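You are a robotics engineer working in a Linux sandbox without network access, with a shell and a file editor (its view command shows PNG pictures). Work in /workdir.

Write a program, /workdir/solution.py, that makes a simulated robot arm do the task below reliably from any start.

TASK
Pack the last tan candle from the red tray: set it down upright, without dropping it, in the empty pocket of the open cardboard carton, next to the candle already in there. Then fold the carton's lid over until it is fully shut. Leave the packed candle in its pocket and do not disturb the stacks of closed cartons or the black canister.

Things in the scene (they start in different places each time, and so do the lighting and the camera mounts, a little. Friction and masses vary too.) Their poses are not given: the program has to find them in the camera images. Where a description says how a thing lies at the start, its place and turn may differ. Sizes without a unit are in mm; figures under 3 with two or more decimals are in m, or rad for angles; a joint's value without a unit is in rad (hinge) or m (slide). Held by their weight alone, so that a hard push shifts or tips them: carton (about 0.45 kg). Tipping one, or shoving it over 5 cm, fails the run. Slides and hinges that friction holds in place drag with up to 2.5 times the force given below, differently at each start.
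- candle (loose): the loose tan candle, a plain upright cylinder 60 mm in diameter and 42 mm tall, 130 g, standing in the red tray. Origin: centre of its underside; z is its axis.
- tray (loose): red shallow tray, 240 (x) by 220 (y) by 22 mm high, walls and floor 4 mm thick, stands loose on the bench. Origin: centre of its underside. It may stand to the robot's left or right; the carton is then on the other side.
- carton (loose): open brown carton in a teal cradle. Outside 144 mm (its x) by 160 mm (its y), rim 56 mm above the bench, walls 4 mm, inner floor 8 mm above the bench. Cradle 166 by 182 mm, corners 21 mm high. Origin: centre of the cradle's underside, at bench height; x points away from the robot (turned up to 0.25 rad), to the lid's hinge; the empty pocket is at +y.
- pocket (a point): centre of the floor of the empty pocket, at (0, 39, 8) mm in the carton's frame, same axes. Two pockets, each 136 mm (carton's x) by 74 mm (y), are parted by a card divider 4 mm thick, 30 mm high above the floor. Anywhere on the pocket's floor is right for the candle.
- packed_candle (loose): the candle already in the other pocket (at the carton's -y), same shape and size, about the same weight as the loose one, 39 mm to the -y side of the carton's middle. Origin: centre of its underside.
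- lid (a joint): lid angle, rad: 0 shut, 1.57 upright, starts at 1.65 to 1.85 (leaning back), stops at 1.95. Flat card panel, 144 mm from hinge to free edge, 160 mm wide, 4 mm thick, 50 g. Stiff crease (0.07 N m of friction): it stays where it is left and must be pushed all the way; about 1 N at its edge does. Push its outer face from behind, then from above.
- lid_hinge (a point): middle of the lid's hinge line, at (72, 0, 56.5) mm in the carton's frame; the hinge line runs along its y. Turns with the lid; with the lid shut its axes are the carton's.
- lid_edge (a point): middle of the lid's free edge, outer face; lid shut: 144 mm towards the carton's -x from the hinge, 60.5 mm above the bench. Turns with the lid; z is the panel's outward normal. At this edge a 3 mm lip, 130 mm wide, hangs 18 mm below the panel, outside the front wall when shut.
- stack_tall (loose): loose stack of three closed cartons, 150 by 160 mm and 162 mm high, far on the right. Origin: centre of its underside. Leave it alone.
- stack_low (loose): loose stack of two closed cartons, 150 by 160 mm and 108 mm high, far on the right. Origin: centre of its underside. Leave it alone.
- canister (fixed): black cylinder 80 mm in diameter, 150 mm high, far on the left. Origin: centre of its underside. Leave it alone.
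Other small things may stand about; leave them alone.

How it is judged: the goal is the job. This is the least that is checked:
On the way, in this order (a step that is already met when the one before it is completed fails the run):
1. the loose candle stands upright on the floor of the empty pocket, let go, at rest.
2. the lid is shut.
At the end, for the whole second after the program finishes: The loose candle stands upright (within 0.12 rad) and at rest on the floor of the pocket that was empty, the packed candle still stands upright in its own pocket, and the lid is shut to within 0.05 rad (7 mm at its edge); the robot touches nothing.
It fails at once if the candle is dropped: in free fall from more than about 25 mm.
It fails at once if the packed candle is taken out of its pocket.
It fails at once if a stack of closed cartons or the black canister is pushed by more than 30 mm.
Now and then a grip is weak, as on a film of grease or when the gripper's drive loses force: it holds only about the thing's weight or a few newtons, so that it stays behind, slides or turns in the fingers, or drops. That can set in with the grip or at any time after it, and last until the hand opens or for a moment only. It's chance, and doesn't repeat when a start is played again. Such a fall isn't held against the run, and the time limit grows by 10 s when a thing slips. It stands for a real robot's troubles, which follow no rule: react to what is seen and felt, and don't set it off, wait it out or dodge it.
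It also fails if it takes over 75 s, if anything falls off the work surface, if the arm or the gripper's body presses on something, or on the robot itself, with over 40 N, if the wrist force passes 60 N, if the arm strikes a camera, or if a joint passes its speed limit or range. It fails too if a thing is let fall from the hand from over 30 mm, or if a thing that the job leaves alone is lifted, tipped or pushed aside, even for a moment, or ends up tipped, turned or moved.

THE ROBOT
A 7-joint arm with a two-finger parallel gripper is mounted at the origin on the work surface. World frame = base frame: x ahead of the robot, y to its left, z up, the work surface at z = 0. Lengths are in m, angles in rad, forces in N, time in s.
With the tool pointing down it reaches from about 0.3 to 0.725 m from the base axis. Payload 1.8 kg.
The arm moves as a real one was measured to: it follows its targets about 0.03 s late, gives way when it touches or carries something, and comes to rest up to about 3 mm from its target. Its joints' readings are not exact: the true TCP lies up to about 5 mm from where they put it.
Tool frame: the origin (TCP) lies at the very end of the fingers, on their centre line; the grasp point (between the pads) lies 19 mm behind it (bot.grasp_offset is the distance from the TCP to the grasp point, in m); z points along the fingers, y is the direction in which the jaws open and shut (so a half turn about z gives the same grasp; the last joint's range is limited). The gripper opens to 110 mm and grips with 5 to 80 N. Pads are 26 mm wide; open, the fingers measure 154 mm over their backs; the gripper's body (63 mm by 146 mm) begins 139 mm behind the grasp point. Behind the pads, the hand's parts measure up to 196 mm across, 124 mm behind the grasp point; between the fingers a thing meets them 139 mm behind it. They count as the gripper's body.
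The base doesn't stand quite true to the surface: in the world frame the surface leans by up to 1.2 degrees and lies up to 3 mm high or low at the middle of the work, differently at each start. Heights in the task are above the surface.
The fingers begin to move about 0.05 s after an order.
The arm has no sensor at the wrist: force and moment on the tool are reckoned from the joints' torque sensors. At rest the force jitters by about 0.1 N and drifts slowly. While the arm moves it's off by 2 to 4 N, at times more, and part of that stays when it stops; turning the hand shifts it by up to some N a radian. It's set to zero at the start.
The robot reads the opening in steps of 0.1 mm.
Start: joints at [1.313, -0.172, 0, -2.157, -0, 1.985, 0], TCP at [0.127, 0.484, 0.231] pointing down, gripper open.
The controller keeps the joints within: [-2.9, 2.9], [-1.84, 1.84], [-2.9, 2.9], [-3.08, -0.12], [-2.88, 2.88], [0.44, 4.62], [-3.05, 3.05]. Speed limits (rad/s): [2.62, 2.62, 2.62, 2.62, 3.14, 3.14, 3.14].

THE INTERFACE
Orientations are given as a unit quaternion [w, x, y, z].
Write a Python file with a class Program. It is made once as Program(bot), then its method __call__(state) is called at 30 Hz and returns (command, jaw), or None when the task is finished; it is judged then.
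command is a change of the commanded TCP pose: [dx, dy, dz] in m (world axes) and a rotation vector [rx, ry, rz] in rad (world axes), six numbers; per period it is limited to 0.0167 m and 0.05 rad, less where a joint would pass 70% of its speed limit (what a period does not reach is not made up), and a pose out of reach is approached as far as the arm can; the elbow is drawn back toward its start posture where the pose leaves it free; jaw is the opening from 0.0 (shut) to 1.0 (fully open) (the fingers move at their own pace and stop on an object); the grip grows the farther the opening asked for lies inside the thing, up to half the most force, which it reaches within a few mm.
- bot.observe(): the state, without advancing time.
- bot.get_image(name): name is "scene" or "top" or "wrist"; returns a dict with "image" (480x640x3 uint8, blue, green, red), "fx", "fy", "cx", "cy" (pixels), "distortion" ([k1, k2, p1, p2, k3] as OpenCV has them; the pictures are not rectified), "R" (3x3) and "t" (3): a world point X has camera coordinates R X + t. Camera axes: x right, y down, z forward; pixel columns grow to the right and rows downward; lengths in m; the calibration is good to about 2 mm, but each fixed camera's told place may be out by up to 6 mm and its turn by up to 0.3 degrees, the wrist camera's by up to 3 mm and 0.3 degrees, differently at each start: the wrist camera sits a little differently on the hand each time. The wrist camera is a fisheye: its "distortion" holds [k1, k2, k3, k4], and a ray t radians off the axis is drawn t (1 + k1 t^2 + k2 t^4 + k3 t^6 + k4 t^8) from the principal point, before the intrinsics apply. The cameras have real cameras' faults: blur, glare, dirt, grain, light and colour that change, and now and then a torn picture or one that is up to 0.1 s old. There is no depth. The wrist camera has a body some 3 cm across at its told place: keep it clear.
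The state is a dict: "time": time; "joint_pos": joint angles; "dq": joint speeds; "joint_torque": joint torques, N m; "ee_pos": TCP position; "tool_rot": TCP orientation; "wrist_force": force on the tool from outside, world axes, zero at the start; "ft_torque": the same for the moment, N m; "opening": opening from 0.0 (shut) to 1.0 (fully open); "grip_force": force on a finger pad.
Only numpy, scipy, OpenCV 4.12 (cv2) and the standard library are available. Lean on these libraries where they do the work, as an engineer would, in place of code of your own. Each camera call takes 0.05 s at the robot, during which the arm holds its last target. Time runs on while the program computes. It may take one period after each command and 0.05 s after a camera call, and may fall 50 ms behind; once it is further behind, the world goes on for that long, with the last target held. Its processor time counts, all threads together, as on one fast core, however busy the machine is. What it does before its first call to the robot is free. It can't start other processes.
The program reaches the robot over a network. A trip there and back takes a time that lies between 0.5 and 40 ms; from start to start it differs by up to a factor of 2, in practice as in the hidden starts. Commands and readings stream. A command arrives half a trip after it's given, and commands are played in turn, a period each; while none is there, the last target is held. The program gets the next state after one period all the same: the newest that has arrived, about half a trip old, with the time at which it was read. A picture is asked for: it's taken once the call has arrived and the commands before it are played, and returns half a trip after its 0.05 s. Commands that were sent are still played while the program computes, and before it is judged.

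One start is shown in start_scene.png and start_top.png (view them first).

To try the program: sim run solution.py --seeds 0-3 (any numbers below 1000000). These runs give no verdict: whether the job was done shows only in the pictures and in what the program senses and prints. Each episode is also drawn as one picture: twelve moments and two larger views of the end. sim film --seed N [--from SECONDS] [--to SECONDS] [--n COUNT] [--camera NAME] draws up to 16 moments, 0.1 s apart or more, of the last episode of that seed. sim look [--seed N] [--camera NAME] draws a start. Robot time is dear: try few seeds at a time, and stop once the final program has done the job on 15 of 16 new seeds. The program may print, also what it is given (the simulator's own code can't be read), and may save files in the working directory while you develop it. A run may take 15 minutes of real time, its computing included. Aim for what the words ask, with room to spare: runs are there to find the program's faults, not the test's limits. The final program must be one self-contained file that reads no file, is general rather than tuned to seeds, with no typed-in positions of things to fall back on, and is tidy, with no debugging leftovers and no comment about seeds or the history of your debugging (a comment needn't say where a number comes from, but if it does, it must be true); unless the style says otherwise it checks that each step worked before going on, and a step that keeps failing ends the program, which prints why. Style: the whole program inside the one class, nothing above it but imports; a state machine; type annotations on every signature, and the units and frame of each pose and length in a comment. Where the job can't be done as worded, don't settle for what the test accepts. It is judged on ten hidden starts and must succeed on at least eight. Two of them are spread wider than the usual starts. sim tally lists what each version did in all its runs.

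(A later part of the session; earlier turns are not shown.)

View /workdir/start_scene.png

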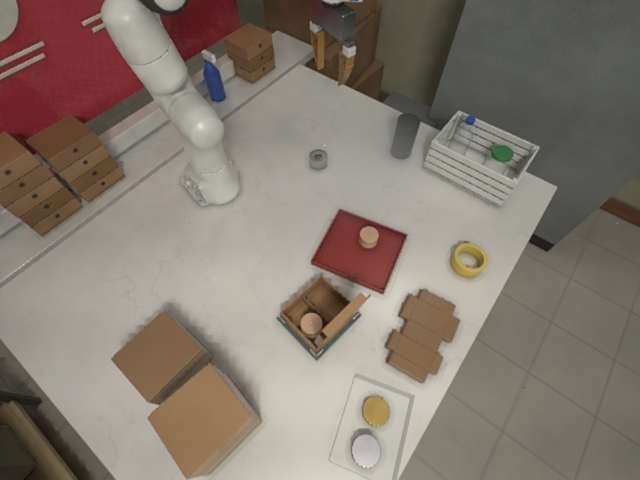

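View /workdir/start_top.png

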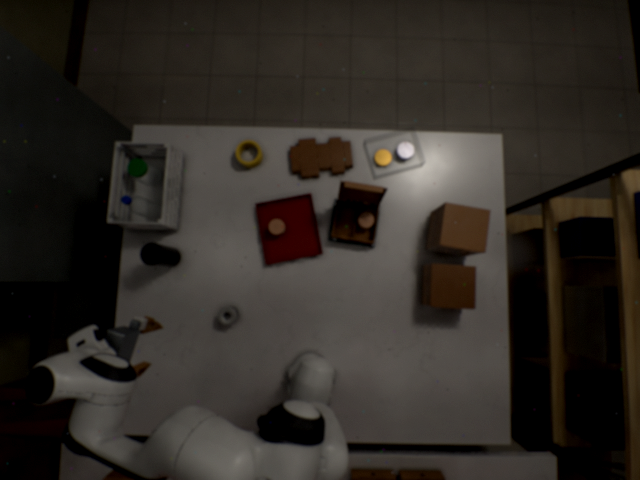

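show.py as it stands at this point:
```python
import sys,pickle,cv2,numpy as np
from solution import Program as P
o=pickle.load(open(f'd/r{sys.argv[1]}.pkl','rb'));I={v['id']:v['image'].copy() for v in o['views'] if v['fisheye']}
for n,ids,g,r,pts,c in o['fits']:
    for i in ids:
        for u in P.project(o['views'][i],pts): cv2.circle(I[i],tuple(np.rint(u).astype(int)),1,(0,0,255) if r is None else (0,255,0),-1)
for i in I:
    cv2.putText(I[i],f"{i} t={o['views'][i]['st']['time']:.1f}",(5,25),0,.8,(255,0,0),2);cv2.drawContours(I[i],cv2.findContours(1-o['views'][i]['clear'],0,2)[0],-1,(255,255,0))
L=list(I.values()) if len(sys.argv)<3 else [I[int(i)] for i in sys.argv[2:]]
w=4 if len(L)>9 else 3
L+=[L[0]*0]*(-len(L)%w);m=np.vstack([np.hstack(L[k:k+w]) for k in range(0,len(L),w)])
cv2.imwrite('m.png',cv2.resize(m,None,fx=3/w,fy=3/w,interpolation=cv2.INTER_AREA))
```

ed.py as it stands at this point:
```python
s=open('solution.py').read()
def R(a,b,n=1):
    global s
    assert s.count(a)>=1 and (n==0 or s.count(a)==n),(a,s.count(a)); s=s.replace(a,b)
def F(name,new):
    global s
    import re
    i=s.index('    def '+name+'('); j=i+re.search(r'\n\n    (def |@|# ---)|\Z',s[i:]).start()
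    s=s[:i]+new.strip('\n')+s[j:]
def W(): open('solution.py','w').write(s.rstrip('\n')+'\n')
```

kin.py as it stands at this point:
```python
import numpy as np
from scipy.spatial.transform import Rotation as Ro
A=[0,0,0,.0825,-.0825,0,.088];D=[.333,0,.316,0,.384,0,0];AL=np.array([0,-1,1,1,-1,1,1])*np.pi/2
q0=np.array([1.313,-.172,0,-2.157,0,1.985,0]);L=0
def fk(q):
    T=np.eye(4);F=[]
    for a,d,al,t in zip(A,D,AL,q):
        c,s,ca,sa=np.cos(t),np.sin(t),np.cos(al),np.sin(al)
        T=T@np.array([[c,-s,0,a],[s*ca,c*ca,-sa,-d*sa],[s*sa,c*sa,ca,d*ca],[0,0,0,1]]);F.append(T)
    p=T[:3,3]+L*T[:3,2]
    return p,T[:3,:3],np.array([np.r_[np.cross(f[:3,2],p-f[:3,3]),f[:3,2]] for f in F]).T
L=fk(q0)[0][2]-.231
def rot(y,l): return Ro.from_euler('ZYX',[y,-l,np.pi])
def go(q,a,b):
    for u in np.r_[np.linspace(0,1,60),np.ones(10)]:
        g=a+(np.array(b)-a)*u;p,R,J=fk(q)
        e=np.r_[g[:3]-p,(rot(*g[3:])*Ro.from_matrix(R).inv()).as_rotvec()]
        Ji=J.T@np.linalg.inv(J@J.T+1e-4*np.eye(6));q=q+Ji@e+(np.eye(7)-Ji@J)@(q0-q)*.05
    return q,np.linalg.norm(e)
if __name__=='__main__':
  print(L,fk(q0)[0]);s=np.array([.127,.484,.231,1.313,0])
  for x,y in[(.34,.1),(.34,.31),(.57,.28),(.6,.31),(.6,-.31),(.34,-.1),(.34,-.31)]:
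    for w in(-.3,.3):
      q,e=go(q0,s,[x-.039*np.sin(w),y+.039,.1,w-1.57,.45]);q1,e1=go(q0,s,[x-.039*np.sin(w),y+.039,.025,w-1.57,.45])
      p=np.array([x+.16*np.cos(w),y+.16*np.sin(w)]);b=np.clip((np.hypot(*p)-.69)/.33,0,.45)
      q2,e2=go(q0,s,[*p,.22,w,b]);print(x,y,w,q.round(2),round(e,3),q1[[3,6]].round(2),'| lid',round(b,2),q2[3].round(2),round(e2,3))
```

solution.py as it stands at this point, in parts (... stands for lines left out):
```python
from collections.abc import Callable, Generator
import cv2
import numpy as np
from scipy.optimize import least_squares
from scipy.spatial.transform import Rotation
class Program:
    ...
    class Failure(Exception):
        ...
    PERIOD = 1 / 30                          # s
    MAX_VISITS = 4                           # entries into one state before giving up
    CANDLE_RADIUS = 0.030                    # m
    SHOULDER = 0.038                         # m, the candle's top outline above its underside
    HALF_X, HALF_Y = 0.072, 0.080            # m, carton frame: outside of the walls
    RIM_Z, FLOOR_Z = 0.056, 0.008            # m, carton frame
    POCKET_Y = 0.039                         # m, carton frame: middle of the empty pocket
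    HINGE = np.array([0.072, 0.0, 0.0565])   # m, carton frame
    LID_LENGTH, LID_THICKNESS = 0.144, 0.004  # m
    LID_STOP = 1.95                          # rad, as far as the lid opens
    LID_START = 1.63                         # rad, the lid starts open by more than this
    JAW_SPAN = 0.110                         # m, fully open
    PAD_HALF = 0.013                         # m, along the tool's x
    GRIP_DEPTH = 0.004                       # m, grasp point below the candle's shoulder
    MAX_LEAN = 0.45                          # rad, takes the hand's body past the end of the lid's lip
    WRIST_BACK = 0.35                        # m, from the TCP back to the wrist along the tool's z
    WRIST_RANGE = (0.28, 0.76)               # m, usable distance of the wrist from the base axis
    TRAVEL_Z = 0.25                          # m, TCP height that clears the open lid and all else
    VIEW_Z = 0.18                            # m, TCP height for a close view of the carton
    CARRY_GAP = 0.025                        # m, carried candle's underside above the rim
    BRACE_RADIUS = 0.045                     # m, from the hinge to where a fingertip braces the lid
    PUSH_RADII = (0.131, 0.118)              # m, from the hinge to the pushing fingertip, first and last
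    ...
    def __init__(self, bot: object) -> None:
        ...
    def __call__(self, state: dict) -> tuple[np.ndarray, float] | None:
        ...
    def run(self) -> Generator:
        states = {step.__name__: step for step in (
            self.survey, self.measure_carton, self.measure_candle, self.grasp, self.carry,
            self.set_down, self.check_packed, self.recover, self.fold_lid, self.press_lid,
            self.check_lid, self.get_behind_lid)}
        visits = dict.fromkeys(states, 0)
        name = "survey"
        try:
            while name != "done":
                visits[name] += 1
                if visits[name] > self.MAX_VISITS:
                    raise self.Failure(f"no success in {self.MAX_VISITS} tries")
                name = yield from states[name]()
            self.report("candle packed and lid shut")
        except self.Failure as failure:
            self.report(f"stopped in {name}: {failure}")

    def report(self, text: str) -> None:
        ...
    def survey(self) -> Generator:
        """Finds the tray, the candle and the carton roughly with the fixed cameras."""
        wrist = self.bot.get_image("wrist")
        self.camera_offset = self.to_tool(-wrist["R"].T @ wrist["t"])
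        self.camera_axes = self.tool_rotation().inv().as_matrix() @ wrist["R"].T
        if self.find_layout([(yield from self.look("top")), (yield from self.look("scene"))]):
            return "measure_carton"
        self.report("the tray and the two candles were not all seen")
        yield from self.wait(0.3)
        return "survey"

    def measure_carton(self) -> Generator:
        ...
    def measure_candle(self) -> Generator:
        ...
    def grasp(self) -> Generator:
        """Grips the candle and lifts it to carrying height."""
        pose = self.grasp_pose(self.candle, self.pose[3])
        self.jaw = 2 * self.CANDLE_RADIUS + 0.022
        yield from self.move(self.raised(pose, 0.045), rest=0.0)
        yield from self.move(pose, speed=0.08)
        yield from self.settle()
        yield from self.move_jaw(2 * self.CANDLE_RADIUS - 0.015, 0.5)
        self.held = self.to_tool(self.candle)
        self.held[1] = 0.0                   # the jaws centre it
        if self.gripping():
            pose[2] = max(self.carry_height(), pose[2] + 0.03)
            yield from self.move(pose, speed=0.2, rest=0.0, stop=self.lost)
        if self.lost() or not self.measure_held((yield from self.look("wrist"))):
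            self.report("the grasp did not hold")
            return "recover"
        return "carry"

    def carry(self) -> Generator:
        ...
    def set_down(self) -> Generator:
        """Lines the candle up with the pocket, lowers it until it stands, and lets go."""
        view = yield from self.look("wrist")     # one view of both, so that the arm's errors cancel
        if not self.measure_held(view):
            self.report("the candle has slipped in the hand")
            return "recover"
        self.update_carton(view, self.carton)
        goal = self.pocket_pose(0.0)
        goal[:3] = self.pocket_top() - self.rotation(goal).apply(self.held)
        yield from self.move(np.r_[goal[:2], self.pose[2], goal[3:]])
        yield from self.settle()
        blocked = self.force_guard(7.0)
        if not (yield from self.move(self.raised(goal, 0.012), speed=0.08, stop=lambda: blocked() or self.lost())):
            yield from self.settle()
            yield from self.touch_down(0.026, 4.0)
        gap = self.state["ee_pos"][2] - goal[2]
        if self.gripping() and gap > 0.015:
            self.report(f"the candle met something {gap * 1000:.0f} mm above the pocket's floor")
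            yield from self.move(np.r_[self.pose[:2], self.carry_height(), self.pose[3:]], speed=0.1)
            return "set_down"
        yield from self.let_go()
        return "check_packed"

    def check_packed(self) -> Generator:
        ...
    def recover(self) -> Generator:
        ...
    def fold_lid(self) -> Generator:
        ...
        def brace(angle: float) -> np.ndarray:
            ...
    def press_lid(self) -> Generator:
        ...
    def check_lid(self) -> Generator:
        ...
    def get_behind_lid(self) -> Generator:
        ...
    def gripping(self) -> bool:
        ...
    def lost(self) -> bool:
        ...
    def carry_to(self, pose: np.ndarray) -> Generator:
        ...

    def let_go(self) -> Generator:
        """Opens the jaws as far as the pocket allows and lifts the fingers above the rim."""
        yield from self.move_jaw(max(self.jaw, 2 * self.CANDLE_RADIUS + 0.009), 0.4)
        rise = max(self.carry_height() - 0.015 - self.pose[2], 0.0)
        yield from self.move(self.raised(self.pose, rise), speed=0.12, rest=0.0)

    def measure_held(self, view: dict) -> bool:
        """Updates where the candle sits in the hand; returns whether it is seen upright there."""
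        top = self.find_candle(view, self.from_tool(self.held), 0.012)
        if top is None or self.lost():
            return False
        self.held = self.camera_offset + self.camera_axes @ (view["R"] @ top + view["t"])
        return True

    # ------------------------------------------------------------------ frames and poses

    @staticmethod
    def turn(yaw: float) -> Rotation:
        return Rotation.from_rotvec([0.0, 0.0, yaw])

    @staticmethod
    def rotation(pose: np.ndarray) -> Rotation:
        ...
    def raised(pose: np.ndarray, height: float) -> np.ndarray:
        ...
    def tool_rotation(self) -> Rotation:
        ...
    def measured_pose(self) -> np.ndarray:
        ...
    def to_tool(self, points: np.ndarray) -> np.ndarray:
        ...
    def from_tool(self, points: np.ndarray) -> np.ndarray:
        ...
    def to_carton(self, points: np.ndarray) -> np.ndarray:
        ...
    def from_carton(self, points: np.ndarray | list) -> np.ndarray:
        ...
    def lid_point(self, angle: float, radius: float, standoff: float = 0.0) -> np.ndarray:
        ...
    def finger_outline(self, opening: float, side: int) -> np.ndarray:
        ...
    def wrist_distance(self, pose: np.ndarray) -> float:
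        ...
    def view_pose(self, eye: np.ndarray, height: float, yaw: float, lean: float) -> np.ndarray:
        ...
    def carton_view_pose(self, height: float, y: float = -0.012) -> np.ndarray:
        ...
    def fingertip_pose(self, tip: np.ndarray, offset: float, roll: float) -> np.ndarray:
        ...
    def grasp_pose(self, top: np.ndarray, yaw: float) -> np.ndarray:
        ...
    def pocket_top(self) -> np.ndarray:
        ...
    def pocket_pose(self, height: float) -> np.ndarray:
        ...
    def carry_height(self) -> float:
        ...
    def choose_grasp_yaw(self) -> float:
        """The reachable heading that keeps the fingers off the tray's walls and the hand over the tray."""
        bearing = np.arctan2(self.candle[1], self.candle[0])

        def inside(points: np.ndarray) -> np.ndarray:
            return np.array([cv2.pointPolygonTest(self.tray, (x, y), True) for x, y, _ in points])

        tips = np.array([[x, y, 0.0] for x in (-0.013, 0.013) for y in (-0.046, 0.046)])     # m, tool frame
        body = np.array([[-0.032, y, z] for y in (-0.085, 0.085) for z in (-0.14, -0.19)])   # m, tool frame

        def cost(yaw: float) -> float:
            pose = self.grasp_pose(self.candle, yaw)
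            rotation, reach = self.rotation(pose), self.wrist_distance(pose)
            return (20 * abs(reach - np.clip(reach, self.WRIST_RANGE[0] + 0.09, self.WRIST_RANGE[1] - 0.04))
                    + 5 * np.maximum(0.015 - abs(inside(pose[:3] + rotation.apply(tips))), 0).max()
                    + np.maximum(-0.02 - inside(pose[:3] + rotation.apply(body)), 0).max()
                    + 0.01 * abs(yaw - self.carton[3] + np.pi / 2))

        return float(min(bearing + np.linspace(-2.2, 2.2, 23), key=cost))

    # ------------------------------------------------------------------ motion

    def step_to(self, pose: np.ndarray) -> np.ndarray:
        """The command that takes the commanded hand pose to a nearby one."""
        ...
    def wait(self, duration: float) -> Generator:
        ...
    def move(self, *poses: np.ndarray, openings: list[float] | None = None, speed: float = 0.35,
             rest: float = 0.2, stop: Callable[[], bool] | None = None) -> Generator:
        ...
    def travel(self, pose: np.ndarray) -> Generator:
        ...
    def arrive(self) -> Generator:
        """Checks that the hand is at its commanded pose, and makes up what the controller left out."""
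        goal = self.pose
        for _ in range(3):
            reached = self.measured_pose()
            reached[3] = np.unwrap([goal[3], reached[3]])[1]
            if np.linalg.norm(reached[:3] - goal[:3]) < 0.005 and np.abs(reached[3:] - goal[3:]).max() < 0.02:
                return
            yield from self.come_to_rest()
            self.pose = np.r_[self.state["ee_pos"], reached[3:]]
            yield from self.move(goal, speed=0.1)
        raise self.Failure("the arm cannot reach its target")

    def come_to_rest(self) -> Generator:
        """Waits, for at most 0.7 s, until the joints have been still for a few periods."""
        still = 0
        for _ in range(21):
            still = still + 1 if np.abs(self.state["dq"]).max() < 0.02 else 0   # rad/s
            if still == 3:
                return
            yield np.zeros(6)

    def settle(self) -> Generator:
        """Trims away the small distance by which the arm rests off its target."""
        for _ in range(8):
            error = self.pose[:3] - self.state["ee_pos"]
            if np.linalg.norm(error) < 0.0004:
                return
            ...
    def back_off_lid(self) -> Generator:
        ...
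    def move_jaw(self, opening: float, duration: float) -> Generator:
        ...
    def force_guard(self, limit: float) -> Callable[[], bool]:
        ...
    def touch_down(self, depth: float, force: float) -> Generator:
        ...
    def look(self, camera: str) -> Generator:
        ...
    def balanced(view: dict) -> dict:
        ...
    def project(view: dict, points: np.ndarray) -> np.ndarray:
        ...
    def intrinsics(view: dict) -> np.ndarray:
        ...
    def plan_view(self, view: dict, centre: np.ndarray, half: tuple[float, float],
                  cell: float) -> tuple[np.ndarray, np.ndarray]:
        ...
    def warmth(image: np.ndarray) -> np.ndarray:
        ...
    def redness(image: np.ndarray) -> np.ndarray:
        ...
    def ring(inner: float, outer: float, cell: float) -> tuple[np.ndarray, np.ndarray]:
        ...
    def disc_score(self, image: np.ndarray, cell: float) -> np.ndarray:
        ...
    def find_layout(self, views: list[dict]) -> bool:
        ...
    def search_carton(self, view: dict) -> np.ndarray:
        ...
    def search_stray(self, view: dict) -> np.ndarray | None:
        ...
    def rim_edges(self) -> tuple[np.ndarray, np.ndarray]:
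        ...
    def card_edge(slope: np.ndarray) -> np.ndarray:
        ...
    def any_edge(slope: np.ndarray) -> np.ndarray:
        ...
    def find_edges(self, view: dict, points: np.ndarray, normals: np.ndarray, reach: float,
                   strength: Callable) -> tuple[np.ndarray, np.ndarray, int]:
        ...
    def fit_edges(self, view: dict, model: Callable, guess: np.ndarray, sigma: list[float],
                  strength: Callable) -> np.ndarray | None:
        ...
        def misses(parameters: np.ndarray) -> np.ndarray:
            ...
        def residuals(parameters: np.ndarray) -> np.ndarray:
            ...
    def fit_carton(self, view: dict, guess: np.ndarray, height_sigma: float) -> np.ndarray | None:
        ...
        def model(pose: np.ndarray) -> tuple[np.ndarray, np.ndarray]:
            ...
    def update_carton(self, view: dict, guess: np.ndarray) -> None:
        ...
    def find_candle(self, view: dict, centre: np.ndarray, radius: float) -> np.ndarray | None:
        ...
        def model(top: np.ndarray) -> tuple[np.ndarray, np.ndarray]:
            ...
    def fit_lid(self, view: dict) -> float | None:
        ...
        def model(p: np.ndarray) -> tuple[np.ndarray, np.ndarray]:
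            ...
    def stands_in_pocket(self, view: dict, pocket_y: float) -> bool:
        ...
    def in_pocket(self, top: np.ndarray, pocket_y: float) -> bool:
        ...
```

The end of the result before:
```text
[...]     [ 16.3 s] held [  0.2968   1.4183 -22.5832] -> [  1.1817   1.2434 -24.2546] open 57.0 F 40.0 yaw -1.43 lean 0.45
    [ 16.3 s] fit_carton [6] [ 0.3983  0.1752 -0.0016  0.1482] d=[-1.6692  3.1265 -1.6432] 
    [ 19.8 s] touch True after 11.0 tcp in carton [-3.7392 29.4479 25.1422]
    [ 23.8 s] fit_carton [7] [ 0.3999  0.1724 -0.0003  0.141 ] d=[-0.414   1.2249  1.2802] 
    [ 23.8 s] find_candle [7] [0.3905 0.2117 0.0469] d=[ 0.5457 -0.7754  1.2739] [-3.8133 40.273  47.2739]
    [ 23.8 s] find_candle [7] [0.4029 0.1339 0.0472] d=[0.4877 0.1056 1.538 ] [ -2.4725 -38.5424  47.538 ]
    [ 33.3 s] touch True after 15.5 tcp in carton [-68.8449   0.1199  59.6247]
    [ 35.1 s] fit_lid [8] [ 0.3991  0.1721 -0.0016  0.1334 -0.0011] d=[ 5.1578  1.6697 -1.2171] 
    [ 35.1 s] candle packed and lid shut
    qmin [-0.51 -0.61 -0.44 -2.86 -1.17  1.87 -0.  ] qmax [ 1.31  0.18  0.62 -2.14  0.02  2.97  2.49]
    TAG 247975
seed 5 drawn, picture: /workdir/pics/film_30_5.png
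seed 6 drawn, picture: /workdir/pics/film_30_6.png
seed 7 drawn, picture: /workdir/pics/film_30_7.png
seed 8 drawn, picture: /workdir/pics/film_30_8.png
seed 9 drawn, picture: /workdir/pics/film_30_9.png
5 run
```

```bash
cd /workdir; python3 show.py 7 4 5 6; python3 - <<'E'
import pickle,numpy as np
np.set_printoptions(precision=2,suppress=True,linewidth=200)
L=pickle.load(open(f'd/r7.pkl','rb'))['log']
for r in L[(L[:,0]>6.5)&(L[:,0]<21.5)][::8]: print('%.1f'%r[0],r[1:4],((r[1:4]-r[4:7])*1000).round(),r[7:9],r[9:14].round(1),r[14:])
E
sim film --seed 7 --from 15 --to 21 --n 12; cp $(ls -t pics/part* | head -1) a.png
```

View /workdir/m.png

View /workdir/a.png

```text
6.6 [0.51 0.22 0.18] [ 1.  1. -1.] [-1.7  0. ] [ -2.5  -1.3   0.2 109.9   0. ] [ 0.49  0.04 -0.08 -2.04  0.    2.08  2.11]
6.8 [0.51 0.22 0.2 ] [  3.   4. -30.] [-1.69  0.  ] [ -2.1  -2.1  -3.4 109.9   0. ] [ 0.48  0.03 -0.07 -2.01  0.    2.05  2.11]
7.1 [0.51 0.2  0.26] [ 0. 18.  8.] [-1.52  0.04] [ -3.2  -1.4   3.7 109.9   0. ] [ 0.46 -0.03 -0.07 -1.93 -0.03  1.89  1.98]
7.4 [0.51 0.15 0.25] [ 3. 17. -1.] [-1.3   0.09] [ -1.6  -0.7   0.1 109.9   0. ] [ 0.43 -0.07 -0.09 -2.   -0.09  1.91  1.74]
7.6 [0.5  0.1  0.25] [ 2. 17.  1.] [-1.08  0.15] [ -0.8  -1.5   0.4 109.9   0. ] [ 0.4  -0.15 -0.11 -2.09 -0.16  1.95  1.49]
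7.9 [0.5  0.06 0.25] [ 2. 17.  2.] [-0.86  0.2 ] [ -2.5  -1.9   1.5 109.9   0. ] [ 0.37 -0.25 -0.14 -2.21 -0.23  2.02  1.24]
8.2 [0.5  0.01 0.25] [ 2. 17.  1.] [-0.64  0.25] [ -1.9  -2.3  -1.1 109.9   0. ] [ 0.33 -0.35 -0.19 -2.33 -0.28  2.12  0.98]
8.4 [ 0.5  -0.04  0.25] [ 1. 17.  1.] [-0.42  0.3 ] [ -1.8  -1.9   0.5 109.9   0. ] [ 0.28 -0.45 -0.26 -2.44 -0.33  2.23  0.69]
8.7 [ 0.49 -0.09  0.25] [ 1. 16.  1.] [-0.2   0.35] [ -1.2  -1.5   0.5 109.9   0. ] [ 0.25 -0.53 -0.38 -2.52 -0.34  2.34  0.35]
9.0 [ 0.49 -0.14  0.25] [ 0. 15.  1.] [0.02 0.41] [ -0.5  -0.4   1.  109.9   0. ] [ 0.24 -0.58 -0.53 -2.56 -0.31  2.41 -0.03]
9.2 [ 0.48 -0.18  0.25] [-2.  6. 17.] [0.2  0.45] [ -0.6  -3.4   2.4 109.9   0. ] [ 0.28 -0.6  -0.72 -2.54 -0.23  2.44 -0.44]
9.5 [ 0.48 -0.19  0.17] [-5.  2. 31.] [0.21 0.45] [ -1.9  -0.6   1.9 109.9   0. ] [ 0.34 -0.49 -0.87 -2.63 -0.14  2.63 -0.62]
9.8 [ 0.48 -0.19  0.09] [-4.  2.  4.] [0.21 0.45] [ -1.7  -2.9  -1.7 109.9   0. ] [ 0.59 -0.31 -1.12 -2.7   0.08  2.89 -0.83]
10.0 [ 0.49 -0.19  0.09] [1. 1. 1.] [0.21 0.45] [ -0.2  -2.2   1.5 109.9   0. ] [ 0.64 -0.3  -1.16 -2.7   0.15  2.91 -0.89]
10.3 [ 0.49 -0.19  0.09] [0. 2. 1.] [0.21 0.45] [ -0.7  -1.4   0.4 109.9   0. ] [ 0.63 -0.29 -1.14 -2.7   0.19  2.91 -0.92]
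10.6 [ 0.49 -0.19  0.09] [0. 2. 1.] [0.21 0.45] [ -0.8  -1.4   0.3 109.9   0. ] [ 0.61 -0.28 -1.11 -2.7   0.23  2.91 -0.95]
11.0 [ 0.49 -0.19  0.09] [1. 2. 1.] [0.21 0.45] [ -0.6  -1.2   0.3 109.9   0. ] [ 0.59 -0.27 -1.09 -2.69  0.27  2.9  -0.98]
11.3 [ 0.48 -0.19  0.08] [8. 3. 8.] [0.21 0.45] [ 1.2 -2.3  1.7 82.5  0. ] [ 0.58 -0.26 -1.09 -2.71  0.31  2.92 -1.03]
11.6 [ 0.46 -0.19  0.07] [-1.  1.  1.] [0.21 0.45] [ 1.1 -4.7 -0.2 82.   0. ] [ 0.59 -0.27 -1.11 -2.74  0.36  2.95 -1.09]
11.8 [ 0.46 -0.19  0.06] [-2.  3.  8.] [0.21 0.45] [-0.5 -3.1  0.4 82.   0. ] [ 0.67 -0.25 -1.18 -2.74  0.44  2.96 -1.16]
12.1 [ 0.46 -0.19  0.04] [-1.  3.  7.] [0.21 0.45] [ 0.3 -2.9  0.1 82.   0. ] [ 0.97 -0.24 -1.45 -2.73  0.55  3.03 -1.27]
12.4 [ 0.47 -0.19  0.02] [-0.  3.  0.] [0.21 0.45] [-0.  -2.7  0.2 82.   0. ] [ 1.15 -0.27 -1.64 -2.73  0.54  3.08 -1.28]
12.6 [ 0.47 -0.19  0.02] [0. 2. 1.] [0.21 0.45] [-0.2 -1.8  0.6 82.   0. ] [ 1.15 -0.27 -1.64 -2.73  0.52  3.08 -1.26]
12.9 [ 0.46 -0.19  0.02] [-1. -1. -0.] [0.21 0.45] [ 0.1 -1.5  0.5 82.   0. ] [ 1.15 -0.28 -1.65 -2.73  0.49  3.08 -1.25]
13.2 [ 0.47 -0.19  0.02] [ 0. -0.  0.] [0.21 0.45] [-0.1 -1.3  1.1 69.2  0. ] [ 1.15 -0.28 -1.66 -2.73  0.47  3.08 -1.23]
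13.4 [ 0.47 -0.19  0.02] [ 1. -0.  0.] [0.21 0.45] [-0.9 -1.7  2.2 57.  40. ] [ 1.15 -0.29 -1.66 -2.73  0.45  3.08 -1.22]
13.7 [ 0.47 -0.19  0.02] [ 1. -0. -4.] [0.21 0.45] [ 0.1 -1.7 -0.7 57.  40. ] [ 1.15 -0.29 -1.66 -2.73  0.44  3.08 -1.2 ]
14.0 [ 0.47 -0.19  0.05] [  3.  -1. -21.] [0.21 0.45] [ 0.1 -2.  -1.5 57.  40. ] [ 0.83 -0.26 -1.34 -2.74  0.41  3.01 -1.16]
14.2 [ 0.47 -0.19  0.09] [  2.  -0. -10.] [0.21 0.45] [-2.4 -2.6  1.7 57.  40. ] [ 0.42 -0.31 -0.96 -2.74  0.25  2.88 -0.99]
14.5 [ 0.46 -0.19  0.09] [-1.  1. -9.] [0.21 0.45] [-1.5 -2.6 -0.8 57.  40. ] [ 0.38 -0.31 -0.91 -2.74  0.25  2.87 -0.99]
14.8 [ 0.47 -0.19  0.09] [-0.  0. -8.] [0.21 0.45] [-1.7 -3.3 -1.4 57.  40. ] [ 0.35 -0.3  -0.89 -2.74  0.29  2.87 -1.02]
15.0 [ 0.47 -0.19  0.09] [-0.  0. -8.] [0.21 0.45] [-1.2 -3.4 -1.5 57.  40. ] [ 0.33 -0.29 -0.86 -2.74  0.32  2.87 -1.04]
15.5 [ 0.47 -0.19  0.09] [-1. -8. -7.] [0.11 0.45] [-2.2 -4.9 -1.1 57.  40. ] [ 0.29 -0.28 -0.79 -2.74  0.35  2.88 -1.01]
15.8 [ 0.47 -0.16  0.09] [ 0. -5. -8.] [-0.12  0.45] [-1.  -0.6 -1.  57.  40. ] [ 0.09 -0.27 -0.48 -2.83  0.29  3.01 -0.62]
16.1 [ 0.47 -0.14  0.09] [-1. -7. -8.] [-0.35  0.45] [-2.2 -4.1 -0.4 57.  40. ] [-0.26 -0.26 -0.01 -2.87  0.11  3.06 -0.12]
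16.3 [ 0.48 -0.11  0.09] [-1. -9. -9.] [-0.57  0.45] [-1.6 -2.9 -1.2 57.  40. ] [-0.63 -0.29  0.46 -2.87 -0.05  3.04  0.39]
16.6 [ 0.48 -0.09  0.09] [-2. -9. -8.] [-0.8   0.45] [-3.3 -2.2 -1.  57.  40. ] [-0.83 -0.35  0.8  -2.82 -0.13  2.93  0.82]
16.9 [ 0.48 -0.06  0.09] [-2. -9. -9.] [-1.03  0.45] [-1.4 -2.4 -2.  57.  40. ] [-0.95 -0.37  1.03 -2.72 -0.17  2.77  1.18]
17.1 [ 0.49 -0.04  0.09] [ -3. -10.  -8.] [-1.25  0.45] [-2.9 -1.4 -2.4 57.  40. ] [-1.07 -0.35  1.23 -2.59 -0.21  2.58  1.5 ]
17.4 [ 0.49 -0.02  0.09] [ -2. -11.  -8.] [-1.48  0.45] [-2.9 -1.7 -0.8 57.  40. ] [-1.29 -0.29  1.5  -2.44 -0.24  2.4   1.78]
17.7 [0.49 0.01 0.09] [ -1. -21.  -8.] [-1.67  0.45] [-2.4 -3.  -0.8 57.  40. ] [-1.54 -0.38  1.77 -2.28 -0.08  2.24  1.89]
17.9 [0.5  0.08 0.09] [ -3. -33.  -9.] [-1.7   0.45] [-3.5 -0.9  0.  57.  40. ] [-1.6  -0.52  1.92 -2.11  0.09  2.11  1.94]
18.2 [0.52 0.17 0.09] [-14. -11.  -9.] [-1.7   0.45] [-4.7  0.2 -1.1 57.  40. ] [-1.64 -0.67  2.02 -1.89  0.22  1.97  1.98]
18.5 [0.55 0.18 0.09] [  5.  -6. -10.] [-1.7   0.45] [-1.1 -3.4 -1.6 57.  40. ] [-1.74 -0.79  2.04 -1.73  0.3   1.9   1.93]
18.7 [0.55 0.19 0.09] [ 1. -0. -8.] [-1.7   0.45] [-4.  -0.9 -0.4 57.  40. ] [-1.71 -0.81  2.01 -1.73  0.33  1.89  1.91]
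19.0 [0.55 0.18 0.09] [ 2. -3. -9.] [-1.7   0.45] [-2.9 -2.2 -1.4 57.  40. ] [-1.7  -0.83  1.99 -1.73  0.36  1.88  1.89]
19.3 [0.55 0.18 0.09] [  1.  -3. -10.] [-1.7   0.45] [-2.3 -2.2 -2.  57.  40. ] [-1.68 -0.85  1.96 -1.73  0.39  1.87  1.87]
19.5 [0.55 0.18 0.09] [ 0. -1. -3.] [-1.69  0.45] [-2.2 -1.7 -2.9 57.  40. ] [-1.67 -0.87  1.95 -1.73  0.41  1.87  1.86]
19.8 [0.55 0.19 0.1 ] [-0.  1.  1.] [-1.7   0.45] [-2.7 -1.  -1.4 57.  40. ] [-1.67 -0.88  1.92 -1.71  0.42  1.83  1.86]
20.1 [0.55 0.19 0.1 ] [ 0.  0. -0.] [-1.7   0.45] [-2.8 -1.1 -1.9 57.  40. ] [-1.66 -0.9   1.91 -1.71  0.44  1.83  1.85]
20.3 [0.55 0.19 0.1 ] [-0.  0.  0.] [-1.7   0.45] [-2.2 -0.8 -1.6 57.  40. ] [-1.66 -0.9   1.9  -1.71  0.45  1.82  1.84]
20.6 [0.55 0.19 0.1 ] [-0.  0.  0.] [-1.7   0.45] [-2.4 -0.8 -1.2 57.  40. ] [-1.65 -0.92  1.89 -1.71  0.46  1.82  1.84]
21.1 [0.55 0.19 0.1 ] [1. 1. 0.] [-1.7   0.45] [-2.6 -0.8 -1.1 57.  40. ] [-1.65 -0.92  1.88 -1.71  0.47  1.81  1.83]
21.3 [0.54 0.18 0.1 ] [-1.  1.  1.] [-1.69  0.45] [-3.2 -1.5 -0.8 57.  40. ] [-1.64 -0.93  1.87 -1.73  0.47  1.81  1.82]
picture: /workdir/pics/part_5_7.png
```

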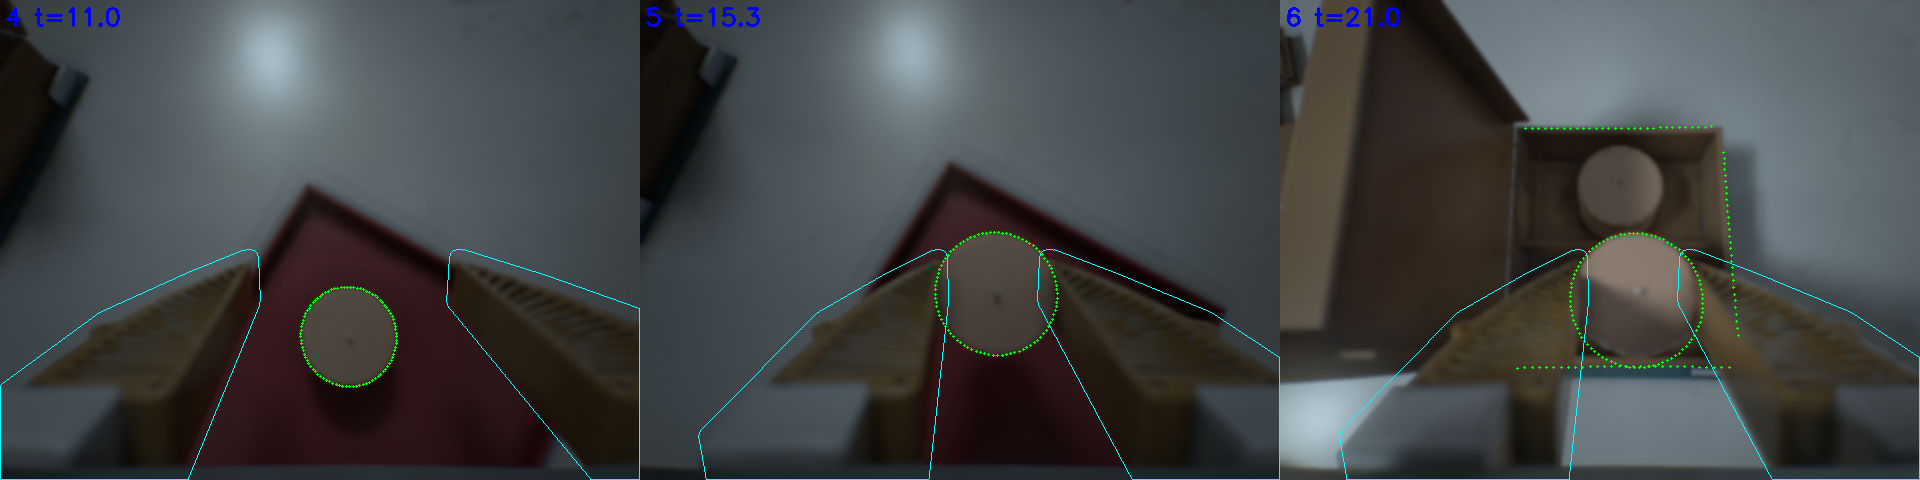

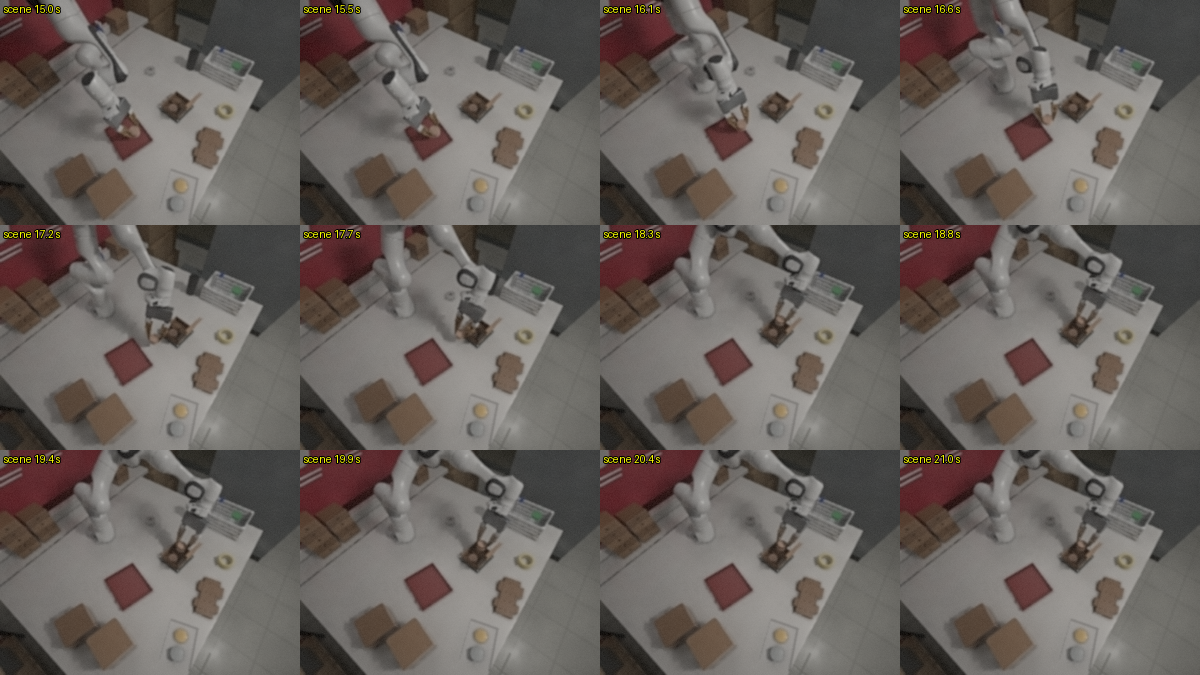

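```bash
cd /workdir; python3 - <<'E'
import pickle,numpy as np
from scipy.spatial.transform import Rotation as Ro
for v in pickle.load(open('d/r7.pkl','rb'))['views'][4:7]: print(Ro.from_quat(v['st']['tool_rot'],scalar_first=True).as_euler('ZYX').round(3))
from ed import *
R("        return float(min(bearing + np.linspace(-2.2, 2.2, 23), key=cost))",
"        # Only headings across the arm: a hand that leans toward the base straightens the wrist into a singularity.\n        return float(min(bearing + np.linspace(-2.3, -1.1, 13), key=cost))")
R('''        yield from self.move(pose, speed=0.08)
        yield from self.settle()
''','''        if not (yield from self.move(pose, speed=0.08, stop=self.force_guard(8.0))):
            yield from self.settle()
        elif self.state["ee_pos"][2] > pose[2] + 0.008:
            self.report("the hand met something on the way down to the candle")
            return "recover"
''')
R("self.raised(pose, 0.045), rest=0.0)","self.raised(pose, 0.045))")
F("measure_held",'''
    def measure_held(self, view: dict) -> bool:
        """Updates where the candle sits in the hand; returns whether it still hangs upright and well gripped."""
        expected = self.from_tool(self.held)
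        top = self.find_candle(view, expected, 0.012)
        # A candle that has turned shows a longer outline, and so seems to have risen.
        if top is None or self.lost() or not -0.012 < top[2] - expected[2] < 0.008:
            return False
        self.held = self.camera_offset + self.camera_axes @ (view["R"] @ top + view["t"])
        return True
''')
F("come_to_rest",'''
    def come_to_rest(self) -> Generator:
        """Waits, for at most 0.7 s, until the TCP moves by less than 0.3 mm in 0.1 s."""
        track = []
        for _ in range(21):
            track.append(self.state["ee_pos"])
            if len(track) > 3 and np.ptp(track[-4:], axis=0).max() < 0.0003:
                return
            yield np.zeros(6)
''')
W()
E
cat > mock.py <<'E'
import numpy as np,itertools
from kin import fk,q0,Ro
from solution import Program as B
np.set_printoptions(precision=2,suppress=True,linewidth=200)
class Bot:
    grasp_offset=.0189
    def __init__(s): s.q=q0.copy();s.j=1;s.t=0
    def observe(s):
        p,R,_=fk(s.q);return dict(time=s.t,ee_pos=p,tool_rot=Ro.from_matrix(R).as_quat(scalar_first=True),wrist_force=np.zeros(3),opening=max(s.j,.52),grip_force=0,joint_pos=s.q)
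class P(B):
    def survey(s):
        s.camera_offset=np.array([.0736,-.0187,-.2207]);s.carton=s.C*[1,1,1,0];return 'measure_carton';yield
    def look(s,c): return None;yield
    def search_carton(s,v): return s.C
    def fit_carton(s,*a): return s.C
    def find_candle(s,v,c,r): return c
    def measure_held(s,v): return True
    def fit_lid(s,v): return 0
    def touch_down(s,d,f):
        yield from B.touch_down(s,.013,f);return True
    def report(s,t): s.msg=t
for (x,y),w,c in itertools.product([(.34,.1),(.34,.3),(.6,.31),(.6,.1),(.6,-.31),(.34,-.1),(.34,-.31),(.47,-.2)],(-.3,.3),[(.33,.15),(.68,.33)]):
    b=Bot();p=P(b);p.C=np.array([x,y,0,w]);p.candle=np.array([c[0],-np.sign(y)*c[1],.042]);p.tray=(p.candle[:2]+np.array([[-1,-1],[-1,1],[1,1],[1,-1]])*.11).astype('f4')
    Q=[];N=[]
    while (r:=p(b.observe())) is not None:
        c_,b.j=r;P0,R,J=fk(b.q);g=P0+c_[:3];G=Ro.from_rotvec(c_[3:])*Ro.from_matrix(R)
        for k in range(3):
            P0,R,J=fk(b.q);Ji=J.T@np.linalg.inv(J@J.T+1e-5*np.eye(6))
            b.q=b.q+Ji@np.r_[g-P0,(G*Ro.from_matrix(R).inv()).as_rotvec()]+(np.eye(7)-Ji@J)@(q0-b.q)*(.006 if k==0 else 0)
        b.t+=1/30;Q.append(b.q);N.append(p.steps.gi_frame.f_locals['name'])
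    Q=np.array(Q);V=np.abs(np.diff(Q,axis=0))*30/[2.62,2.62,2.62,2.62,3.14,3.14,3.14]
    print(x,y,w,c,'lean %.2f t %.0f'%(p.lean,b.t),'q7 %.2f'%Q[:,6].max(),N[Q[:,6].argmax()],'q4 %.2f'%Q[:,3].min(),N[Q[:,3].argmin()],'%.2f'%Q[:,3].max(),'q3 %.1f'%abs(Q[:,2]).max(),'v %.2f'%V.max(),N[V.max(1).argmax()],p.msg[:14])
E
python3 mock.py
```

```text
[ 0.206 -0.454 -3.141]
[ 0.206 -0.453 -3.14 ]
[-1.698 -0.452 -3.141]
0.34 0.1 -0.3 (0.33, 0.15) lean 0.45 t 28 q7 2.71 check_packed q4 -3.00 press_lid -2.15 q3 0.3 v 0.36 check_lid candle packed 
0.34 0.1 -0.3 (0.68, 0.33) lean 0.45 t 30 q7 2.72 check_packed q4 -3.00 press_lid -1.33 q3 1.0 v 0.53 carry candle packed 
0.34 0.1 0.3 (0.33, 0.15) lean 0.45 t 28 q7 2.43 set_down q4 -3.04 press_lid -2.15 q3 0.3 v 0.32 check_packed candle packed 
0.34 0.1 0.3 (0.68, 0.33) lean 0.45 t 30 q7 2.45 set_down q4 -3.04 press_lid -1.41 q3 1.1 v 0.66 carry candle packed 
0.34 0.3 -0.3 (0.33, 0.15) lean 0.45 t 29 q7 3.25 fold_lid q4 -2.76 measure_candle -1.89 q3 0.5 v 0.46 carry candle packed 
0.34 0.3 -0.3 (0.68, 0.33) lean 0.45 t 31 q7 3.26 fold_lid q4 -2.63 press_lid -1.33 q3 1.1 v 0.47 carry candle packed 
0.34 0.3 0.3 (0.33, 0.15) lean 0.45 t 29 q7 2.56 fold_lid q4 -2.78 press_lid -2.13 q3 0.4 v 0.43 fold_lid candle packed 
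0.34 0.3 0.3 (0.68, 0.33) lean 0.45 t 30 q7 2.59 fold_lid q4 -2.78 press_lid -1.41 q3 1.1 v 0.48 carry candle packed 
0.6 0.31 -0.3 (0.33, 0.15) lean 0.25 t 29 q7 2.51 fold_lid q4 -2.77 grasp -1.12 q3 1.0 v 0.61 carry candle packed 
0.6 0.31 -0.3 (0.68, 0.33) lean 0.25 t 30 q7 2.48 fold_lid q4 -2.16 measure_carton -1.12 q3 1.0 v 0.62 carry candle packed 
0.6 0.31 0.3 (0.33, 0.15) lean 0.45 t 29 q7 2.41 grasp q4 -2.75 measure_candle -1.38 q3 0.8 v 0.58 fold_lid candle packed 
0.6 0.31 0.3 (0.68, 0.33) lean 0.45 t 30 q7 2.08 measure_carton q4 -2.16 measure_carton -1.39 q3 0.9 v 0.58 fold_lid candle packed 
0.6 0.1 -0.3 (0.33, 0.15) lean 0.45 t 28 q7 2.48 fold_lid q4 -2.75 measure_candle -1.48 q3 1.2 v 0.52 press_lid candle packed 
0.6 0.1 -0.3 (0.68, 0.33) lean 0.45 t 29 q7 2.39 fold_lid q4 -2.31 press_lid -1.32 q3 1.8 v 2.68 press_lid candle packed 
0.6 0.1 0.3 (0.33, 0.15) lean 0.45 t 28 q7 2.39 grasp q4 -2.76 measure_candle -1.84 q3 0.7 v 0.55 fold_lid candle packed 
0.6 0.1 0.3 (0.68, 0.33) lean 0.45 t 29 q7 1.83 measure_carton q4 -2.35 fold_lid -1.40 q3 0.9 v 0.55 fold_lid candle packed 
0.6 -0.31 -0.3 (0.33, 0.15) lean 0.45 t 29 q7 2.71 grasp q4 -2.52 measure_carton -1.70 q3 0.9 v 0.52 fold_lid candle packed 
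0.6 -0.31 -0.3 (0.68, 0.33) lean 0.45 t 29 q7 1.73 carry q4 -2.52 measure_carton -1.32 q3 1.0 v 0.52 fold_lid candle packed 
0.6 -0.31 0.3 (0.33, 0.15) lean 0.45 t 29 q7 2.44 grasp q4 -2.71 measure_candle -1.70 q3 1.0 v 0.53 measure_candle candle packed 
0.6 -0.31 0.3 (0.68, 0.33) lean 0.45 t 29 q7 1.64 carry q4 -2.52 measure_carton -1.33 q3 1.1 v 0.49 fold_lid candle packed 
0.34 -0.1 -0.3 (0.33, 0.15) lean 0.45 t 27 q7 2.74 grasp q4 -3.03 press_lid -2.15 q3 0.6 v 0.41 measure_candle candle packed 
0.34 -0.1 -0.3 (0.68, 0.33) lean 0.45 t 29 q7 2.59 carry q4 -3.03 press_lid -1.32 q3 0.7 v 0.43 measure_candle candle packed 
0.34 -0.1 0.3 (0.33, 0.15) lean 0.45 t 27 q7 2.43 grasp q4 -3.10 check_packed -2.15 q3 0.6 v 0.48 measure_candle candle packed 
0.34 -0.1 0.3 (0.68, 0.33) lean 0.45 t 29 q7 2.32 carry q4 -3.08 check_packed -1.32 q3 0.7 v 0.52 carry candle packed 
0.34 -0.31 -0.3 (0.33, 0.15) lean 0.45 t 28 q7 2.74 grasp q4 -2.77 fold_lid -2.15 q3 1.2 v 0.51 fold_lid candle packed 
0.34 -0.31 -0.3 (0.68, 0.33) lean 0.45 t 30 q7 2.32 carry q4 -2.77 press_lid -1.32 q3 1.2 v 0.50 fold_lid candle packed 
0.34 -0.31 0.3 (0.33, 0.15) lean 0.45 t 28 q7 2.43 grasp q4 -3.16 carry -2.15 q3 1.3 v 0.50 check_packed candle packed 
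0.34 -0.31 0.3 (0.68, 0.33) lean 0.45 t 30 q7 2.03 carry q4 -3.10 carry -1.33 q3 1.3 v 0.53 carry candle packed 
0.47 -0.2 -0.3 (0.33, 0.15) lean 0.45 t 28 q7 2.73 grasp q4 -2.65 press_lid -2.15 q3 1.0 v 0.52 fold_lid candle packed 
0.47 -0.2 -0.3 (0.68, 0.33) lean 0.45 t 29 q7 2.19 carry q4 -2.65 press_lid -1.32 q3 1.4 v 1.51 fold_lid candle packed 
0.47 -0.2 0.3 (0.33, 0.15) lean 0.45 t 28 q7 2.43 grasp q4 -2.79 carry -2.15 q3 1.7 v 1.39 fold_lid candle packed 
0.47 -0.2 0.3 (0.68, 0.33) lean 0.45 t 29 q7 2.07 carry q4 -2.74 carry -1.33 q3 1.6 v 0.50 carry candle packed
```

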